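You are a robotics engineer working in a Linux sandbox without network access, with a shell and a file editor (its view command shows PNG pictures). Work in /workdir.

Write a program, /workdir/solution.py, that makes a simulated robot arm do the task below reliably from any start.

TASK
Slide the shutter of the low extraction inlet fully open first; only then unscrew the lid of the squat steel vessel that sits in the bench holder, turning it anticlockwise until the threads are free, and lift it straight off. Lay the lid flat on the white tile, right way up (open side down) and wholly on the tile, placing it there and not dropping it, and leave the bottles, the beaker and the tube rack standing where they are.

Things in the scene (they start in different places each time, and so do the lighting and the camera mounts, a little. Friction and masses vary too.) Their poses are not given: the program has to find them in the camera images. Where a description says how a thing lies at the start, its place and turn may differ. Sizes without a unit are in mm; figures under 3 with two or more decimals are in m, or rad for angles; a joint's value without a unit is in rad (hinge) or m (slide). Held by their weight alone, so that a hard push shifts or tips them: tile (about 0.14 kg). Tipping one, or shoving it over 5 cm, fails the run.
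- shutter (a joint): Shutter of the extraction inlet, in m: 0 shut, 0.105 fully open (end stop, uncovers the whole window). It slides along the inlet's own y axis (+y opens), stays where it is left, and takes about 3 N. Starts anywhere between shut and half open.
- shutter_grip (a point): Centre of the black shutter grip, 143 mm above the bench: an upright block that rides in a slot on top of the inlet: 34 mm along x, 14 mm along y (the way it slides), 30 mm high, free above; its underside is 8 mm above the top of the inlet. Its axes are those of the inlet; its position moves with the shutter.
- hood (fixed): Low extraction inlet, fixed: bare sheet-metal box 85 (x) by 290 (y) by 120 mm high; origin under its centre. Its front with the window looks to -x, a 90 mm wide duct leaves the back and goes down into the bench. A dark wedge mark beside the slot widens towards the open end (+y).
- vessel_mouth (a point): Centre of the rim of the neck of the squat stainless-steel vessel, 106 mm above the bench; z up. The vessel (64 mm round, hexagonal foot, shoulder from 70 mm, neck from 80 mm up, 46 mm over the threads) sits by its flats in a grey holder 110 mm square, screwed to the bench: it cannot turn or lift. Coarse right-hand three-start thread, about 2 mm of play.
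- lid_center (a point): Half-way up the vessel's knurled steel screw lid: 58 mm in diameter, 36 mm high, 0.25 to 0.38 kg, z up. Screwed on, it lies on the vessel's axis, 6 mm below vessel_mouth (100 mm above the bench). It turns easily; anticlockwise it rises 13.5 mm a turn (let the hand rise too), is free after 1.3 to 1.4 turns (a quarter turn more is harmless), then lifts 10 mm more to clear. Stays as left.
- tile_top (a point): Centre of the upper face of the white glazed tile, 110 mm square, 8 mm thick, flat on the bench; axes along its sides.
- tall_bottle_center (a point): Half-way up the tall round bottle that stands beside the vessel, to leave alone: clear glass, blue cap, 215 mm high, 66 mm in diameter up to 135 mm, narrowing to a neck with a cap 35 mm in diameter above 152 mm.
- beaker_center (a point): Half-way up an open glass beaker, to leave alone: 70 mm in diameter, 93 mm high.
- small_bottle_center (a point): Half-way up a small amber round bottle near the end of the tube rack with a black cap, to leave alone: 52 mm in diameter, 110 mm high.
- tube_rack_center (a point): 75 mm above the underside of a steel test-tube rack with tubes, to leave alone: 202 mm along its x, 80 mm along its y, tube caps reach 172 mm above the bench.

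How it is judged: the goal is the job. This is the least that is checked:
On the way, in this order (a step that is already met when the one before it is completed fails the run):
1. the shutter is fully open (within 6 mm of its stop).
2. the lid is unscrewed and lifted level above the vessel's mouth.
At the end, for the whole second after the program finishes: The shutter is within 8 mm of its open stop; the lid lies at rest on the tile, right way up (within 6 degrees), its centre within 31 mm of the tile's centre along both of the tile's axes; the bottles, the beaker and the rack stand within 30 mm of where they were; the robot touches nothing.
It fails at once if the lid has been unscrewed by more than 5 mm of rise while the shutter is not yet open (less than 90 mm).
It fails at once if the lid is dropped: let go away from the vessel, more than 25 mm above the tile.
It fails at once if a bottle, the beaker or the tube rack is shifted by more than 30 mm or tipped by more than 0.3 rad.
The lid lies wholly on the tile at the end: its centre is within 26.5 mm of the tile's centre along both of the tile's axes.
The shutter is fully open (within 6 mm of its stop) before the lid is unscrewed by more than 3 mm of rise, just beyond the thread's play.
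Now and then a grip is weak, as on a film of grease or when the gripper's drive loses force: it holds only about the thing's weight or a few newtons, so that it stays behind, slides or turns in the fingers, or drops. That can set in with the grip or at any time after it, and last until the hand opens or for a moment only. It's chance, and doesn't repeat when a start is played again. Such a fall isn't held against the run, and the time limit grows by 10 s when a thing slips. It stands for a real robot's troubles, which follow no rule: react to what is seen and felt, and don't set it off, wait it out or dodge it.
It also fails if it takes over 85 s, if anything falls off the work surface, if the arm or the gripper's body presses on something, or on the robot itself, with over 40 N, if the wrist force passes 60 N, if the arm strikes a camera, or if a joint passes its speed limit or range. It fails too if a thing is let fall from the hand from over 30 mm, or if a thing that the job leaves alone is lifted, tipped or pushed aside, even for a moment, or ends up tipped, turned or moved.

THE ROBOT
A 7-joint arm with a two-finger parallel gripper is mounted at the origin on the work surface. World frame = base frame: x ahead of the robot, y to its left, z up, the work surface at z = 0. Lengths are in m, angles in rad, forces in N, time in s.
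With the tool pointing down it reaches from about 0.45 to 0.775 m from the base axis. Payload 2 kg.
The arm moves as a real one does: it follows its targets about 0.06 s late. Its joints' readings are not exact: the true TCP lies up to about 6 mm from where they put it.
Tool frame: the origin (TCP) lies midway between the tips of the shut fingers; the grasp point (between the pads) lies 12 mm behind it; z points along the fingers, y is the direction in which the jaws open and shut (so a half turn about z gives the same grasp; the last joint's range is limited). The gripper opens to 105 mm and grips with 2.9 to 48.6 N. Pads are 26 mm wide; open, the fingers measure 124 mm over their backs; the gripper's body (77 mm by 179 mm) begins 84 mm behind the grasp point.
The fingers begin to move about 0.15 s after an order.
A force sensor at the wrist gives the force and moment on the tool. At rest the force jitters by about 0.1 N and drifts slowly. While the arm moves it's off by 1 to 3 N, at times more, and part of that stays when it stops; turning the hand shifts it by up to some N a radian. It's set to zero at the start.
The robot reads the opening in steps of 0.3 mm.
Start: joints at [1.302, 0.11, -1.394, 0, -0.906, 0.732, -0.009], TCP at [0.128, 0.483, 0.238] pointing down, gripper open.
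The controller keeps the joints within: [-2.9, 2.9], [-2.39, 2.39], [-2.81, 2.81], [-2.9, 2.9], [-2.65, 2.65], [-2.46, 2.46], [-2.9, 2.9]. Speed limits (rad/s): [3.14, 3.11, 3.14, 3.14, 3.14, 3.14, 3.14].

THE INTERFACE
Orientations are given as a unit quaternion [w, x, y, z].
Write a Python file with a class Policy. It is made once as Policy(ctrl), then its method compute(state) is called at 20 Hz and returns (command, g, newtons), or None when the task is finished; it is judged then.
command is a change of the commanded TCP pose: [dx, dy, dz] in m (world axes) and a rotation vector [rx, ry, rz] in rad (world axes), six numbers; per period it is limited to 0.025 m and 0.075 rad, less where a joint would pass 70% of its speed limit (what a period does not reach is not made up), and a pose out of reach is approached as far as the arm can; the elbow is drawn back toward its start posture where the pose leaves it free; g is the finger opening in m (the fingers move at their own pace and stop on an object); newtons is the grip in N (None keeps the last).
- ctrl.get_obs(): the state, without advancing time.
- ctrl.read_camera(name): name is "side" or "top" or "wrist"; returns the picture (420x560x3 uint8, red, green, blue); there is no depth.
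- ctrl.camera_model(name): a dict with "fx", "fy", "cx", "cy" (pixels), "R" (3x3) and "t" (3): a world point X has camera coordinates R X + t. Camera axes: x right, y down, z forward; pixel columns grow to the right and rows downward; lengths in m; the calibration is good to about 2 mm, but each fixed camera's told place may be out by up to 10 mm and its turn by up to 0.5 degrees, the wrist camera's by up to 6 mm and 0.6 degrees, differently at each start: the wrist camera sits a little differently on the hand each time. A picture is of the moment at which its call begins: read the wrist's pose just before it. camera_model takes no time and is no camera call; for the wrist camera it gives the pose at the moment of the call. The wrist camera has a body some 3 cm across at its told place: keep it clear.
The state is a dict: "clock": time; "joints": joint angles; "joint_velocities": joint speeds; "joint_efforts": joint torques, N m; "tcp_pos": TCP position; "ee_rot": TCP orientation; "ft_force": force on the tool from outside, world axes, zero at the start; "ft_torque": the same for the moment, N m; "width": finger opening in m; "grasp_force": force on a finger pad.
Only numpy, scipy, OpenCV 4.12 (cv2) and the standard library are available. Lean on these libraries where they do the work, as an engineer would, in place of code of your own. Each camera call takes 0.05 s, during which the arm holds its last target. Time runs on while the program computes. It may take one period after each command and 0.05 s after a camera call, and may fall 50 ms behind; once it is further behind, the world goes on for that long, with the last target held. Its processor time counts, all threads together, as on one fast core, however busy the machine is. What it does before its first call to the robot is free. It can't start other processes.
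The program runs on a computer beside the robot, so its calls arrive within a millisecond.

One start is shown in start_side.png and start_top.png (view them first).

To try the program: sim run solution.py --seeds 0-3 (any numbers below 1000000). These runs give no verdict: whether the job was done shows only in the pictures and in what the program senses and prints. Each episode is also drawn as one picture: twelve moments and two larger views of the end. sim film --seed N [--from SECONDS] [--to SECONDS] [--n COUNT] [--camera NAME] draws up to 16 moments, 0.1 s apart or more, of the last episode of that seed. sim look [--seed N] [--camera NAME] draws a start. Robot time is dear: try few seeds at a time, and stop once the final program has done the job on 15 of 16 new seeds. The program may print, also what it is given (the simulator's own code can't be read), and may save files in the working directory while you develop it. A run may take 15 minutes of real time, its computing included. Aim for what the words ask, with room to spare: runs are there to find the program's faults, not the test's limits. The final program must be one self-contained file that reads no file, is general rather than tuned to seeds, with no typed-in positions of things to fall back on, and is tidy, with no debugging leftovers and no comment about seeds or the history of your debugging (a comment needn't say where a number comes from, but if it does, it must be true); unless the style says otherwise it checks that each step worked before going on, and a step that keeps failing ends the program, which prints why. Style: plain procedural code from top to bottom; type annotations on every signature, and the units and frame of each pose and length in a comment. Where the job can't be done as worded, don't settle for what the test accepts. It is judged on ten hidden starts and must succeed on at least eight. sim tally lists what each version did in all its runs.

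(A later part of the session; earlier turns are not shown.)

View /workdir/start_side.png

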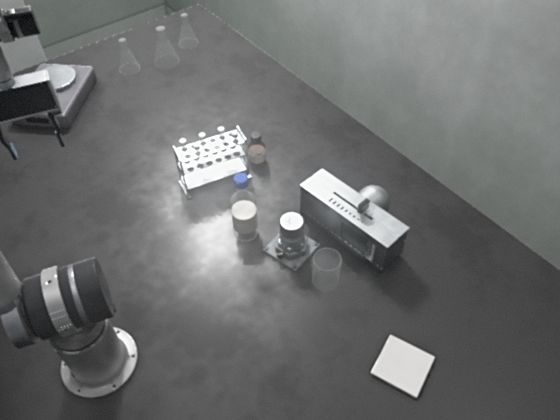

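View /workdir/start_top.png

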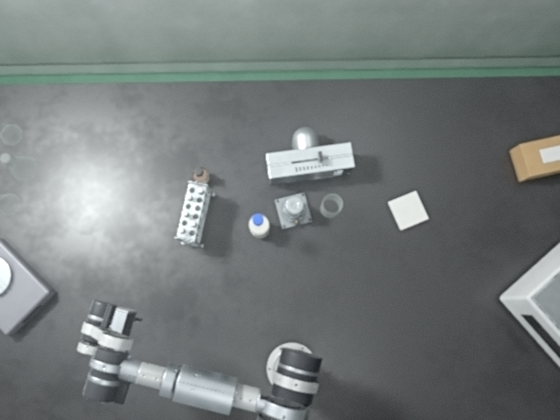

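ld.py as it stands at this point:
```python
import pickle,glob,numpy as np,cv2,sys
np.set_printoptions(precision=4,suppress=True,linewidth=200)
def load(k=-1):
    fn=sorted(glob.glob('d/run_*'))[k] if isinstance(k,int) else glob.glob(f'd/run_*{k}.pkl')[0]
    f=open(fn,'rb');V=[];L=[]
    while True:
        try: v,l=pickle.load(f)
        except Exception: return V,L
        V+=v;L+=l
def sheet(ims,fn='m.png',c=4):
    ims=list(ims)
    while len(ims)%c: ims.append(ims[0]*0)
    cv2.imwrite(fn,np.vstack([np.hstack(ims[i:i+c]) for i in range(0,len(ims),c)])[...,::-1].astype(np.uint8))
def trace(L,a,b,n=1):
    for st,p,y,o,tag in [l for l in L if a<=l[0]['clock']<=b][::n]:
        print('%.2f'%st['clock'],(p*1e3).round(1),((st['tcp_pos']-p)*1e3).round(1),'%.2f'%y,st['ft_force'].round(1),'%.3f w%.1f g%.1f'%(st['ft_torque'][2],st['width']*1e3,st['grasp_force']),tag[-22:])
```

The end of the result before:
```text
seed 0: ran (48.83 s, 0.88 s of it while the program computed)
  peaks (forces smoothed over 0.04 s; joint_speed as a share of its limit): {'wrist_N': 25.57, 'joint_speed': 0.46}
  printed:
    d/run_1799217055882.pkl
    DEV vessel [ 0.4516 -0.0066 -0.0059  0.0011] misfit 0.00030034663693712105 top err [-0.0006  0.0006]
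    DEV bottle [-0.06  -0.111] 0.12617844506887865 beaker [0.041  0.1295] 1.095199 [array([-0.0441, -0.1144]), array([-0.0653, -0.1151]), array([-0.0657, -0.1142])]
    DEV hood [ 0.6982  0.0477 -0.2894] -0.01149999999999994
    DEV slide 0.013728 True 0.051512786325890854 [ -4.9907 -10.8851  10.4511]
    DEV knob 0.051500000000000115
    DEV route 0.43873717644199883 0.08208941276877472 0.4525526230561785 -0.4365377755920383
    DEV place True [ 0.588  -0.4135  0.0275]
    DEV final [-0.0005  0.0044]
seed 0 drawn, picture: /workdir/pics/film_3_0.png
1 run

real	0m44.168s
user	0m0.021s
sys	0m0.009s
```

View /workdir/pics/film_3_0.png

```bash
cd /workdir; python3 -c "
from ld import *
V,L=load();sheet([v[2][1] for v in V[1:]]);trace(L,16.5,22,2);print();trace(L,25.5,48,4)"
```

View /workdir/m.png

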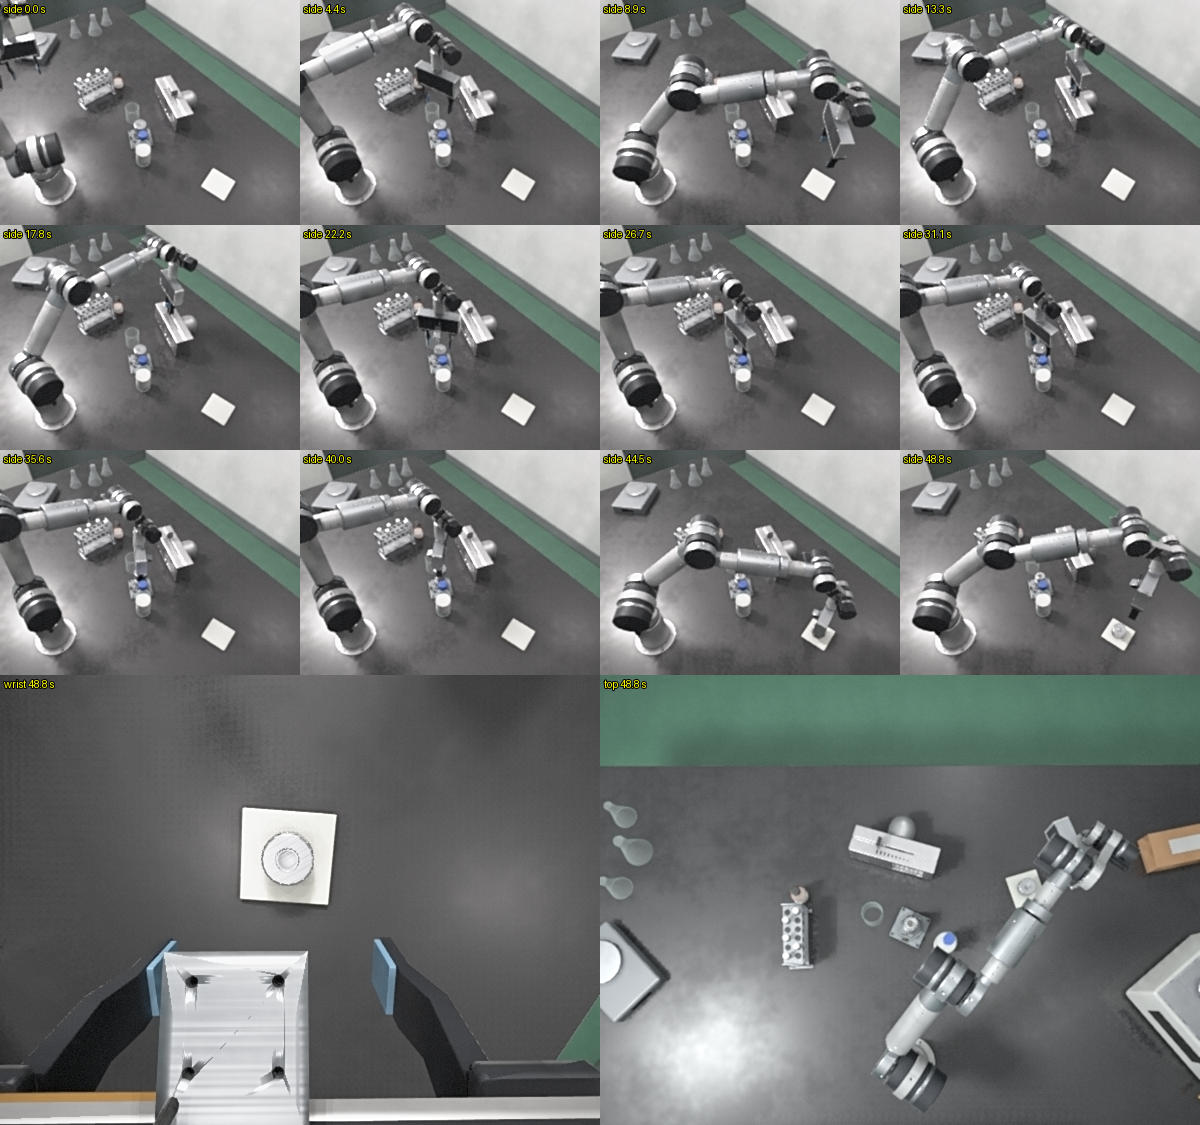

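```text
16.52 [712.7  98.4 136. ] [-1.6 -6.7  0.3] -0.29 [-3.1 -2.1  8.9] 0.254 w13.7 g40.1 open_shutter/feel
16.62 [713.   99.6 136. ] [-1.6 -6.7  0.3] -0.29 [-3.1 -2.3  8.5] 0.250 w13.7 g40.1 open_shutter/feel
16.73 [713.3 100.7 136. ] [-1.6 -6.7  0.3] -0.29 [-3.3 -1.9  8.5] 0.255 w13.7 g40.1 open_shutter/feel
16.82 [713.7 101.8 136. ] [-1.7 -6.7  0.3] -0.29 [-3.  -2.1  9. ] 0.241 w13.7 g40.1 open_shutter/feel
16.93 [714. 103. 136.] [-1.7 -6.7  0.3] -0.29 [-2.9 -2.6  8.6] 0.244 w13.7 g40.1 open_shutter/feel
17.02 [714.4 104.1 136. ] [-1.8 -6.9  0.3] -0.29 [-3.2 -7.3  9.4] 0.280 w13.7 g40.1 open_shutter/feel
17.12 [714.7 105.3 136. ] [-2.1 -8.1  0.3] -0.29 [-4.1 -7.6 10. ] 0.329 w14.0 g40.1 open_shutter/feel
17.23 [715.  106.4 136. ] [-2.4 -9.2  0.3] -0.29 [-4.7 -9.9 10.1] 0.332 w14.0 g40.2 open_shutter/feel
17.32 [715.  106.4 136. ] [-2.5 -9.2  0.3] -0.29 [ -5.6 -11.4  10.8] 0.340 w14.0 g40.3 _shutter/set_jaws/rest
17.43 [715.  106.4 136. ] [-2.5 -9.2  0.3] -0.29 [ -5.5 -11.3  10.7] 0.353 w14.0 g40.3 _shutter/set_jaws/rest
17.52 [715.  106.4 136. ] [-1.5 -7.4 -0.6] -0.29 [ 0.5 -0.5 -1.3] 0.007 w24.6 g0.0 _shutter/set_jaws/rest
17.62 [715.  106.4 136. ] [-0.9 -4.9 -0.9] -0.29 [ 0.6 -0.2 -0.8] 0.020 w40.2 g0.0 _shutter/set_jaws/rest
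17.73 [715.  106.4 136. ] [-0.5 -2.9 -0.8] -0.29 [-0.2 -0.7 -0.2] -0.014 w44.3 g0.0 _shutter/set_jaws/rest
17.82 [715.  106.4 136.4] [-0.2 -1.8 -1.1] -0.29 [ 0.6 -0.7  0. ] 0.016 w44.9 g0.0 shutter/look/rise/move
17.93 [715.  106.4 142.4] [-0.2 -0.6 -7. ] -0.29 [ 0.7 -0.3 -0.3] 0.019 w44.9 g0.0 shutter/look/rise/move
18.02 [715.  106.4 160.5] [ -0.8  -0.3 -21.3] -0.29 [-0.5 -0.9 -1.7] 0.001 w44.9 g0.0 shutter/look/rise/move
18.12 [715.  106.4 188.1] [ -0.2  -0.  -33.8] -0.29 [-0.  -1.1 -2.2] 0.021 w44.9 g0.0 shutter/look/rise/move
18.23 [715.  106.4 217.4] [  0.5   0.1 -35.3] -0.29 [-0.6 -3.  -0.8] 0.021 w44.9 g0.0 shutter/look/rise/move
18.32 [715.  106.4 241.2] [  1.7   0.3 -27.6] -0.29 [1.7 0.1 1.8] 0.008 w44.9 g0.0 shutter/look/rise/move
18.43 [715.  106.4 252.9] [  2.6   0.4 -10.7] -0.29 [-0.9  0.   2.3] 0.023 w44.9 g0.0 shutter/look/rise/move
18.52 [715.  106.4 255. ] [2.2 0.4 2.4] -0.29 [ 0.3 -1.1  1.4] 0.007 w44.9 g0.0 shutter/look/rise/move
18.62 [715.  106.4 255. ] [0.5 0.1 3.1] -0.29 [-0.  -0.1 -0.9] 0.016 w44.9 g0.0 er/look/rise/move/rest
18.73 [715.  106.4 255. ] [0.9 0.2 2.8] -0.29 [ 0.4 -0.6 -0.2] -0.005 w44.9 g0.0 er/look/rise/move/rest
18.82 [713.5 106.2 255. ] [2.7 0.4 2.5] -0.29 [0.4 0.1 0.1] 0.000 w44.9 g0.0 open_shutter/look/move
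18.93 [706.8 105.4 255. ] [ 6.8  0.9 -1.6] -0.29 [ 1.1 -0.9 -0.3] 0.011 w44.9 g0.0 open_shutter/look/move
19.02 [698.2 104.3 255. ] [10.4  1.2 -4.8] -0.29 [ 0.6 -1.1 -0.6] 0.002 w55.8 g0.0 open_shutter/look/move
19.12 [694.3 103.8 255. ] [ 5.1  0.4 -3.6] -0.29 [-0.7 -1.7  0.6] 0.018 w72.4 g0.0 open_shutter/look/move
19.23 [694.  103.8 255. ] [ 0.6 -0.2 -1.4] -0.29 [-0.4 -0.4  0.7] 0.008 w89.5 g0.0 shutter/look/move/rest
19.32 [694.  103.8 255. ] [ 0.5 -0.2 -0.7] -0.29 [ 0.7 -1.  -0.5] 0.014 w102.6 g0.0 shutter/look/move/rest
19.52 [693.8 103.7 255. ] [ 0.5  0.9 -0.7] -0.29 [ 0.6 -0.9 -0.1] 0.010 w104.8 g0.0 ew_lid/reach_down/move
19.62 [690.5 102.2 255. ] [ 3.7  2.4 -0.5] -0.32 [ 0.9 -0.3 -0. ] 0.016 w105.1 g0.0 ew_lid/reach_down/move
19.73 [680.7  97.7 255. ] [10.6  6.5 -0.5] -0.41 [ 0.3 -0.5  0. ] 0.016 w101.1 g0.0 ew_lid/reach_down/move
19.82 [665.7  90.9 255. ] [16.  11.8 -1. ] -0.54 [ 0.3 -0.9 -1. ] 0.013 w88.3 g0.0 ew_lid/reach_down/move
19.93 [649.6  83.5 255. ] [16.7 13.8 -0.5] -0.68 [-0.4 -1.4  0.8] -0.011 w85.5 g0.0 ew_lid/reach_down/move
20.02 [633.4  76.2 255. ] [16.4 13.7  0.6] -0.82 [ 0.2 -1.8 -0.3] 0.008 w85.2 g0.0 ew_lid/reach_down/move
20.12 [617.2  68.8 255. ] [16.4 13.4  1.1] -0.96 [ 1.2 -2.8  0.3] -0.008 w84.9 g0.0 ew_lid/reach_down/move
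20.23 [601.1  61.5 255. ] [16.4 13.3  1.1] -1.10 [-1.3 -1.  -0.1] 0.019 w84.9 g0.0 ew_lid/reach_down/move
20.32 [584.9  54.1 255. ] [16.5 13.1  1. ] -1.24 [ 1. -1. -1.] 0.011 w84.9 g0.0 ew_lid/reach_down/move
20.43 [568.7  46.8 255. ] [16.6 13.   1.1] -1.38 [ 0.1 -0.3  0.6] -0.010 w84.9 g0.0 ew_lid/reach_down/move
20.52 [552.6  39.4 255. ] [16.6 12.9  1.1] -1.52 [-1.1 -3.2  0.3] 0.007 w84.9 g0.0 ew_lid/reach_down/move
20.62 [536.4  32.  255. ] [16.7 12.7  1.1] -1.66 [ 0.9 -2.8 -1.5] 0.005 w84.9 g0.0 ew_lid/reach_down/move
20.73 [520.2  24.7 255. ] [16.7 12.6  1.1] -1.80 [-1.1 -1.9 -3. ] -0.013 w84.9 g0.0 ew_lid/reach_down/move
20.82 [504.1  17.3 255. ] [16.8 12.5  1.2] -1.94 [-1.7 -1.8 -0.3] -0.004 w84.9 g0.0 ew_lid/reach_down/move
20.93 [487.9  10.  255. ] [16.9 12.3  1.2] -2.09 [-1.7 -2.9 -1.7] 0.010 w84.9 g0.0 ew_lid/reach_down/move
21.02 [472.    2.7 255. ] [16.7 12.1  1.2] -2.22 [-1.5 -1.2  0. ] 0.001 w84.9 g0.0 ew_lid/reach_down/move
21.12 [459.1  -3.2 255. ] [13.7 10.6  1.3] -2.34 [ 0.8 -0.2  1. ] 0.004 w84.9 g0.0 ew_lid/reach_down/move
21.23 [452.7  -6.  255. ] [6.7 7.3 1.6] -2.39 [ 0.9 -2.2  0.5] -0.006 w84.9 g0.0 ew_lid/reach_down/move
21.32 [451.6  -6.6 255. ] [1.  4.6 1.9] -2.40 [-1.2 -1.5  0.2] -0.003 w84.9 g0.0 ew_lid/reach_down/move
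21.43 [451.6  -6.6 255. ] [0.1 3.4 1.8] -2.40 [-0.3 -0.7 -0.1] 0.005 w84.9 g0.0 d/reach_down/move/rest
21.52 [451.6  -6.6 255. ] [0.1 2.6 1.7] -2.40 [-0.9 -0.6 -0.2] 0.003 w84.9 g0.0 d/reach_down/move/rest
21.62 [451.6  -6.6 253.1] [-0.   1.8  3.6] -2.40 [-0.5 -0.9 -0.1] 0.008 w84.9 g0.0 ew_lid/reach_down/move
21.73 [451.6  -6.6 242.5] [ 0.8  1.2 13.3] -2.40 [-0.5 -0.9  1.4] 0.022 w84.9 g0.0 ew_lid/reach_down/move
21.82 [451.6  -6.6 221. ] [-0.2  0.8 24.7] -2.40 [ 0.9 -1.1  0.8] 0.011 w84.9 g0.0 ew_lid/reach_down/move
21.93 [451.6  -6.6 194.5] [-0.4  0.7 29.6] -2.40 [0.3 0.3 3.3] 0.030 w84.9 g0.0 ew_lid/reach_down/move

25.52 [452.5  -7.1  99.1] [-0.3  0.5 -3.4] -1.54 [-1.9 -2.4 11.3] -0.172 w57.4 g40.0 unscrew_lid
25.73 [452.5  -7.1 100.5] [-0.8  0.1 -4.1] -1.26 [-3.6 -2.6  7.7] -0.103 w57.4 g40.0 unscrew_lid
25.93 [452.5  -7.1 101.4] [-1.   0.  -4.3] -0.98 [-1.2 -2.5  4.1] -0.052 w57.4 g40.0 unscrew_lid
26.12 [452.5  -7.1 102.3] [-1.3 -0.1 -4.6] -0.71 [-0.2 -3.8  4.9] -0.062 w57.4 g40.0 unscrew_lid
26.32 [452.5  -7.1 102.9] [-1.3 -0.1 -4.7] -0.43 [-1.2 -3.7  4.3] -0.059 w57.4 g40.0 unscrew_lid
26.52 [452.5  -7.2 103.6] [-1.5 -0.4 -4.7] -0.15 [-1.3 -2.4  3.1] -0.060 w57.4 g40.0 unscrew_lid
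26.73 [452.5  -7.2 104.2] [-1.2 -0.5 -4.7] 0.12 [-1.9 -4.2  3.1] -0.056 w57.4 g40.0 unscrew_lid
26.93 [452.5  -7.2 104.8] [-1.  -0.6 -4.6] 0.40 [-0.9 -1.8  2.3] -0.058 w57.4 g40.0 unscrew_lid
27.12 [452.5  -7.2 105.5] [-0.8 -0.8 -4.6] 0.68 [ 0.1 -2.9  2.2] -0.054 w57.4 g40.0 unscrew_lid
27.32 [452.5  -7.2 106.1] [-0.5 -0.8 -4.6] 0.95 [ 0.4 -1.9  1.8] -0.035 w57.4 g40.0 unscrew_lid
27.52 [452.5  -7.2 106.7] [-0.2 -0.8 -4.6] 1.23 [ 1.2 -2.3  2.4] -0.042 w57.4 g40.0 unscrew_lid
27.73 [452.5  -7.2 107.3] [ 0.1 -0.8 -4.6] 1.51 [-0.5 -1.4  0.4] -0.045 w57.4 g40.0 unscrew_lid
27.93 [452.5  -7.2 107.8] [ 0.2 -0.8 -4.6] 1.78 [ 0.7 -2.8  0.2] -0.039 w57.4 g40.0 unscrew_lid
28.12 [452.5  -7.2 108.4] [ 0.3 -0.8 -4.6] 2.06 [ 0.7 -0.6  1.3] -0.013 w57.4 g40.0 unscrew_lid
28.32 [452.5  -7.2 109. ] [ 0.4 -0.8 -4.6] 2.31 [ 0.1 -0.2  0.7] -0.008 w57.4 g40.0 unscrew_lid
28.52 [452.5  -7.2 109.1] [ 0.2 -0.8 -4.4] 2.37 [-0.  -1.2  0.3] -0.004 w57.4 g40.0 unscrew_lid
28.77 [452.5  -7.2 109.1] [-1.9 -0.7 -3.3] 2.37 [  0.2  -0.7 -17.1] 0.029 w57.4 g40.0 crew_lid/set_jaws/rest
28.98 [452.5  -7.2 109.1] [-1.7 -0.7 -1.6] 2.37 [-0.5  0.9 -0.6] 0.004 w61.5 g0.0 crew_lid/set_jaws/rest
29.18 [452.5  -7.2 109.1] [ 1.9 -0.8  3. ] 2.37 [-0.8 -0.3  0. ] 0.012 w83.9 g0.0 crew_lid/set_jaws/rest
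29.38 [452.5  -7.2 109.1] [ 1.9 -0.8  3. ] 2.36 [-0.9 -0.3 -0.1] 0.002 w84.9 g0.0 unscrew_lid/move
29.57 [452.5  -7.2 109.1] [ 1.8 -0.8  2.9] 2.19 [-1.6  0.1 -0.5] -0.002 w84.9 g0.0 unscrew_lid/move
29.77 [452.5  -7.2 109.1] [ 1.8 -0.8  2.9] 1.90 [-1.4  1.7  0.8] -0.044 w84.9 g0.0 unscrew_lid/move
29.98 [452.5  -7.2 109.1] [ 1.9 -0.8  3. ] 1.61 [ 0.6  1.6 -1.2] -0.016 w84.9 g0.0 unscrew_lid/move
30.18 [452.5  -7.2 109.1] [ 1.9 -0.8  3. ] 1.32 [ 0.4 -0.4  1.5] -0.006 w84.9 g0.0 unscrew_lid/move
30.38 [452.5  -7.2 109.1] [ 1.8 -0.8  2.9] 1.03 [ 0.5  0.6 -1.5] 0.001 w84.9 g0.0 unscrew_lid/move
30.57 [452.5  -7.2 109.1] [ 1.8 -0.8  3. ] 0.75 [ 0.9 -1.8 -0.5] -0.013 w84.9 g0.0 unscrew_lid/move
30.77 [452.5  -7.2 109.1] [ 1.8 -0.8  3. ] 0.46 [-0.8  1.2 -0. ] -0.023 w84.9 g0.0 unscrew_lid/move
30.98 [452.5  -7.2 109.1] [ 1.9 -0.8  3. ] 0.17 [-0.  -0.1  1. ] -0.003 w84.9 g0.0 unscrew_lid/move
31.18 [452.5  -7.2 109.1] [ 1.8 -0.8  3. ] -0.12 [ 0.2 -0.1 -0.1] 0.005 w84.9 g0.0 unscrew_lid/move
31.38 [452.5  -7.2 109.1] [ 1.9 -0.8  2.9] -0.41 [ 0.  -1.  -0.7] 0.008 w84.9 g0.0 unscrew_lid/move
31.57 [452.5  -7.2 109.1] [ 1.9 -0.8  3. ] -0.70 [ 0.2 -1.   0.4] 0.023 w84.9 g0.0 unscrew_lid/move
31.77 [452.5  -7.2 109.1] [ 1.8 -0.8  3. ] -0.99 [ 1.1 -0.3 -0.3] -0.003 w84.9 g0.0 unscrew_lid/move
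31.98 [452.5  -7.2 109.1] [ 1.9 -0.8  3. ] -1.28 [-1.  -1.1 -0. ] 0.010 w84.9 g0.0 unscrew_lid/move
32.17 [452.5  -7.2 109.1] [ 1.8 -0.8  2.9] -1.57 [-0.5 -0.8  1.6] -0.011 w84.9 g0.0 unscrew_lid/move
32.38 [452.5  -7.2 109.1] [ 1.9 -0.8  3. ] -1.86 [-0.1 -1.8  0.1] 0.003 w84.9 g0.0 unscrew_lid/move
32.58 [452.5  -7.2 109.1] [ 1.9 -0.8  3. ] -2.15 [-0.8 -1.2  1. ] -0.006 w84.9 g0.0 unscrew_lid/move
32.77 [452.5  -7.2 109.1] [ 1.8 -0.8  2.9] -2.37 [-0.2 -1.1  1.2] -0.004 w84.9 g0.0 unscrew_lid/move
32.98 [452.5  -7.2 109.1] [ 1.9 -0.8  3. ] -2.40 [-0.7 -1.2  0.1] 0.014 w84.9 g0.0 unscrew_lid/move/rest
33.17 [452.5  -7.2 109.1] [ 1.5 -0.2  2.9] -2.40 [-0.6 -1.   0.2] 0.014 w84.9 g0.0 crew_lid/grip_lid/rest
33.38 [452.5  -7.2 109.1] [ 1.5 -0.1  2.9] -2.40 [-0.7 -1.   0.2] 0.013 w84.9 g0.0 grip_lid/set_jaws/rest
33.58 [452.5  -7.2 109.1] [ 1.1 -0.1  2.5] -2.40 [-0.4 -1.   0.2] -0.002 w66.1 g0.0 grip_lid/set_jaws/rest
33.77 [452.5  -7.2 109.6] [0.6 0.2 1.6] -2.40 [-0.7 -1.3 10.8] -0.004 w57.4 g40.0 unscrew_lid/grip_lid
34.02 [452.5  -7.2 110.7] [0.6 0.2 0.5] -2.40 [-0.9 -1.4 10.7] -0.020 w57.4 g40.0 unscrew_lid
34.23 [452.5  -7.2 112. ] [ 0.7  0.2 -0.7] -2.29 [-0.3  0.2 13. ] -0.145 w57.4 g40.0 unscrew_lid
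34.42 [452.5  -7.2 114.3] [ 0.3  0.4 -2.6] -2.02 [-1.7 -0.9 15.9] -0.218 w57.4 g40.0 unscrew_lid
34.62 [452.5  -7.2 116.1] [-0.6  0.4 -3.8] -1.74 [-1.7 -1.2 12. ] -0.164 w57.4 g40.0 unscrew_lid
34.83 [452.5  -7.2 117.6] [-0.8  0.4 -4.7] -1.47 [0.3 0.7 9.3] -0.126 w57.4 g40.0 unscrew_lid
35.02 [452.5  -7.2 118.5] [-1.5  0.4 -4.9] -1.19 [ 0.8 -1.5  3.9] -0.107 w57.4 g40.0 unscrew_lid
35.23 [452.5  -7.2 119.4] [-1.7  0.4 -5.2] -0.91 [ 0.5 -3.5  5.3] -0.046 w57.4 g40.0 unscrew_lid
35.42 [452.5  -7.2 120.1] [-1.9  0.4 -5.3] -0.64 [ 0.7 -3.7  3.3] -0.035 w57.4 g40.0 unscrew_lid
35.62 [452.5  -7.2 120.9] [-2.3  0.4 -5.4] -0.36 [ 0.8 -3.5  4.5] -0.044 w57.4 g40.0 unscrew_lid
35.83 [452.5  -7.2 121.5] [-2.7  0.4 -5.4] -0.08 [ 0.6 -3.2  3.4] -0.074 w57.4 g40.0 unscrew_lid
36.02 [452.5  -7.3 122.3] [-2.7  0.5 -5.5] 0.19 [ 0.1 -5.1  4.9] -0.065 w57.4 g40.0 unscrew_lid
36.23 [452.5  -7.4 123. ] [-2.8  0.6 -5.5] 0.47 [-1.1 -5.3  2.6] -0.088 w57.4 g40.0 unscrew_lid
36.42 [452.5  -7.5 123.6] [-2.5  0.7 -5.5] 0.75 [-1.5 -5.   3.5] -0.095 w57.4 g40.0 unscrew_lid
36.62 [452.5  -7.6 124.2] [-2.2  0.7 -5.4] 1.02 [-0.5 -3.9  2.5] -0.067 w57.4 g40.0 unscrew_lid
36.83 [452.5  -7.8 124.9] [-2.   0.9 -5.5] 1.30 [-0.1 -6.5  3.3] -0.079 w57.4 g40.0 unscrew_lid
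37.02 [452.5  -8.2 125.5] [-1.6  1.2 -5.5] 1.58 [ 2.2 -8.2  2.5] -0.067 w57.4 g40.0 unscrew_lid
37.23 [452.5  -8.7 126.1] [-1.1  1.8 -5.5] 1.85 [ 1.5 -8.7  2.1] -0.036 w57.4 g40.0 unscrew_lid
37.42 [452.5  -9.1 126.7] [-0.8  2.1 -5.5] 2.13 [ 2.1 -6.1  0.1] -0.062 w57.4 g40.0 unscrew_lid
37.62 [452.5  -9.3 127.1] [-0.7  2.4 -5.5] 2.34 [ 0.6 -5.2 -1.1] -0.032 w57.4 g40.0 unscrew_lid
37.83 [452.5  -9.3 127.2] [-0.7  2.5 -5.3] 2.37 [ 2.4 -3.2 -3. ] 0.012 w57.4 g40.0 unscrew_lid/rest
38.08 [452.5  -9.3 127.3] [-2.8  1.5 -2. ] 2.37 [-1.2  0.1 -2.8] 0.011 w57.4 g40.0 unscrew_lid/feel
38.27 [452.5  -9.3 129. ] [-1.3  1.  -1.5] 2.37 [-0.3  0.1 -3.6] 0.003 w57.4 g40.0 unscrew_lid/feel
38.48 [452.5  -9.3 131.9] [-0.4  0.8 -1.1] 2.37 [-0.8 -0.1 -3. ] 0.000 w57.4 g40.0 unscrew_lid/feel
38.67 [452.5  -9.3 134.8] [-0.1  0.7 -0.9] 2.37 [-0.7  0.2 -3.7] -0.008 w57.4 g40.0 unscrew_lid/feel
38.88 [452.5  -9.3 137.7] [ 0.   0.7 -0.9] 2.37 [-1. -0. -3.] -0.006 w57.4 g40.0 unscrew_lid/feel
39.08 [452.5  -9.3 140.6] [ 0.1  0.7 -0.9] 2.37 [-0.9  0.6 -3.3] 0.012 w57.4 g40.0 unscrew_lid/feel
39.27 [452.5  -9.3 142.9] [ 0.1  0.7 -0.3] 2.37 [-0.8  0.1 -3.4] -0.001 w57.4 g40.0 unscrew_lid/feel
39.48 [452.5  -9.3 143.2] [0.2 0.7 0.6] 2.37 [-0.9  0.2 -3. ] 0.007 w57.4 g40.0 unscrew_lid/move
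39.67 [452.5  -9.3 144.5] [-0.2  0.7 -0.5] 2.37 [-0.8  0.1 -2.9] -0.001 w57.4 g40.0 unscrew_lid/move
39.88 [452.5  -9.3 145. ] [0.3 0.2 0.7] 2.37 [-0.6  0.1 -3. ] 0.004 w57.4 g40.0 unscrew_lid/move/rest
40.08 [452.6  -9.3 145. ] [0.1 0.1 0.8] 2.37 [-0.9  0.2 -3. ] -0.006 w57.4 g40.0 lay_lid
40.27 [460.9 -10.6 145. ] [-7.   1.4  2.3] 2.36 [-1.4  0.9 -2.1] 0.011 w57.4 g40.0 lay_lid
40.48 [482.7 -36.9 145. ] [-12.3  18.3   2.5] 2.33 [ 0.7  0.7 -3.5] -0.011 w57.4 g40.0 lay_lid
40.67 [503.7 -80.1 145. ] [-10.6  23.4   1.2] 2.28 [-0.2 -2.6 -4.4] 0.005 w57.4 g40.0 lay_lid
40.88 [ 521.4 -125.5  145. ] [-9.2 23.4  1.1] 2.23 [-0.4 -0.9 -2.4] 0.004 w57.4 g40.0 lay_lid
41.08 [ 537.1 -171.7  145. ] [-8.4 23.7  1.1] 2.19 [-0.8 -1.1 -2.8] 0.009 w57.4 g40.0 lay_lid
41.27 [ 551.4 -218.3  145. ] [-7.9 23.9  1. ] 2.14 [ 1.  -0.4 -4.2] -0.006 w57.4 g40.0 lay_lid
41.48 [ 564.5 -265.2  145. ] [-7.3 24.2  1. ] 2.09 [-0.3  0.6 -5.6] -0.001 w57.4 g40.0 lay_lid
41.67 [ 576.3 -312.6  145. ] [-6.7 24.4  0.9] 2.04 [-1.2 -0.9 -3.5] 0.001 w57.4 g40.0 lay_lid
41.88 [ 586.1 -360.2  145. ] [-5.7 24.6  0.8] 1.99 [-1.6 -0.5 -2.3] 0.007 w57.4 g40.0 lay_lid
42.08 [ 591.  -399.9  145. ] [-2.4 17.9  0.5] 1.95 [ 0.8  0.5 -2.2] -0.004 w57.4 g40.0 lay_lid
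42.27 [ 588.3 -413.5  145. ] [ 1.1  2.4 -0.4] 1.94 [ 0.2 -1.8 -3.1] 0.007 w57.4 g40.0 lay_lid
42.52 [ 587.8 -413.8  143.9] [ 0.3 -0.9  0.9] 1.94 [-0.6 -0.2 -3. ] -0.000 w57.4 g40.0 lay_lid/move
42.73 [ 587.8 -413.8  126.1] [-0.6 -0.2 13.2] 1.94 [-0.2 -0.3 -1.9] -0.001 w57.4 g40.0 lay_lid/move
42.92 [ 587.8 -413.8   96.2] [ 0.3 -0.9 20.6] 1.94 [-0.6  0.  -3.4] 0.002 w57.4 g40.0 lay_lid/move
43.12 [ 587.8 -413.8   66.2] [-0.5 -0.3 16.6] 1.94 [-1.4  1.6 -3.6] 0.006 w57.4 g40.0 lay_lid/move
43.33 [ 587.8 -413.8   43.2] [-0.7 -0.2  9.5] 1.94 [-0.1 -0.3 -2.2] -0.001 w57.4 g40.0 lay_lid/move
43.52 [ 587.8 -413.8   40. ] [-1.   0.1 -0.5] 1.94 [-0.6  0.2 -3.4] 0.006 w57.4 g40.0 lay_lid/move/rest
43.73 [ 587.8 -413.8   40. ] [-0.7 -0.2 -0.3] 1.94 [-0.6  0.2 -2.9] 0.006 w57.4 g40.0 lay_lid/feel
43.92 [ 587.8 -413.8   38.8] [-0.3 -0.4  0.8] 1.94 [-0.6  0.1 -3. ] -0.015 w57.4 g40.0 lay_lid/feel
44.12 [ 587.8 -413.8   35.9] [ 0.5 -1.   3.7] 1.94 [-0.5  0.1 -2.5] 0.011 w57.4 g40.0 lay_lid/feel
44.33 [ 587.8 -413.8   32.9] [ 0.4 -0.5  3.3] 1.94 [-1.1  0.1 -3.3] -0.011 w57.4 g40.0 lay_lid/feel
44.52 [ 587.8 -413.8   29.9] [-0.1  0.6  2.2] 1.94 [ 0.   0.5 -3.1] -0.010 w57.4 g40.0 lay_lid/feel
44.73 [ 587.8 -413.8   27. ] [0.1 0.4 2.2] 1.94 [-0.5 -0.  -3.5] 0.003 w57.4 g40.0 lay_lid/feel
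44.98 [ 587.8 -413.8   25.5] [ 0.7 -0.   2. ] 1.94 [-1.3  0.7  3.9] 0.007 w57.4 g40.0 lay_lid/set_jaws/rest
45.17 [ 587.8 -413.8   25.5] [ 0.7 -0.   0.9] 1.94 [-0.6 -0.3  0.1] 0.003 w68.3 g0.0 lay_lid/set_jaws/rest
45.38 [ 587.8 -413.8   25.5] [0.3 0.2 0. ] 1.94 [-0.5 -0.  -0.2] 0.009 w84.6 g0.0 lay_lid/set_jaws/rest
45.58 [ 587.8 -413.8   31.6] [ 0.3  0.2 -6.1] 1.94 [-0.6 -0.1  0. ] 0.013 w84.9 g0.0 look/rise/move
45.77 [ 587.8 -413.8   75.7] [ -3.8   3.2 -36.5] 1.94 [-1.5  0.3 -1.5] -0.004 w84.9 g0.0 look/rise/move
45.98 [ 587.8 -413.8  133.1] [  0.2   0.4 -31.2] 1.94 [ 0.2 -0.9 -0.8] 0.004 w84.9 g0.0 look/rise/move
46.17 [ 587.8 -413.8  190.4] [  0.1   0.4 -31.1] 1.94 [-0.3 -0.5  0.6] -0.008 w84.9 g0.0 look/rise/move
46.38 [ 587.8 -413.8  241.7] [  0.4   0.2 -24.9] 1.94 [-0.7  1.2 -1. ] -0.005 w84.9 g0.0 look/rise/move
46.58 [ 587.8 -413.8  255. ] [0.5 0.1 3.5] 1.94 [-0.3  0.3  2.1] 0.010 w84.9 g0.0 look/rise/move
46.77 [ 587.8 -413.8  255. ] [0.2 0.3 2.9] 1.94 [-0.8  0.3  0.1] -0.014 w84.9 g0.0 look/rise/move/rest
46.98 [ 590.6 -421.2  255. ] [-2.   7.3  1.3] 1.94 [-0.6  1.1 -0. ] 0.013 w84.9 g0.0 look/move
47.17 [ 594.8 -432.3  255. ] [-0.   8.2 -1.9] 1.94 [-0.2 -0.5 -0.4] 0.017 w103.9 g0.0 look/move
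47.38 [ 594.9 -432.5  255. ] [ 0.8  1.9 -2.4] 1.94 [-0.5  0.3  0.1] 0.010 w104.8 g0.0 look/move/rest
```

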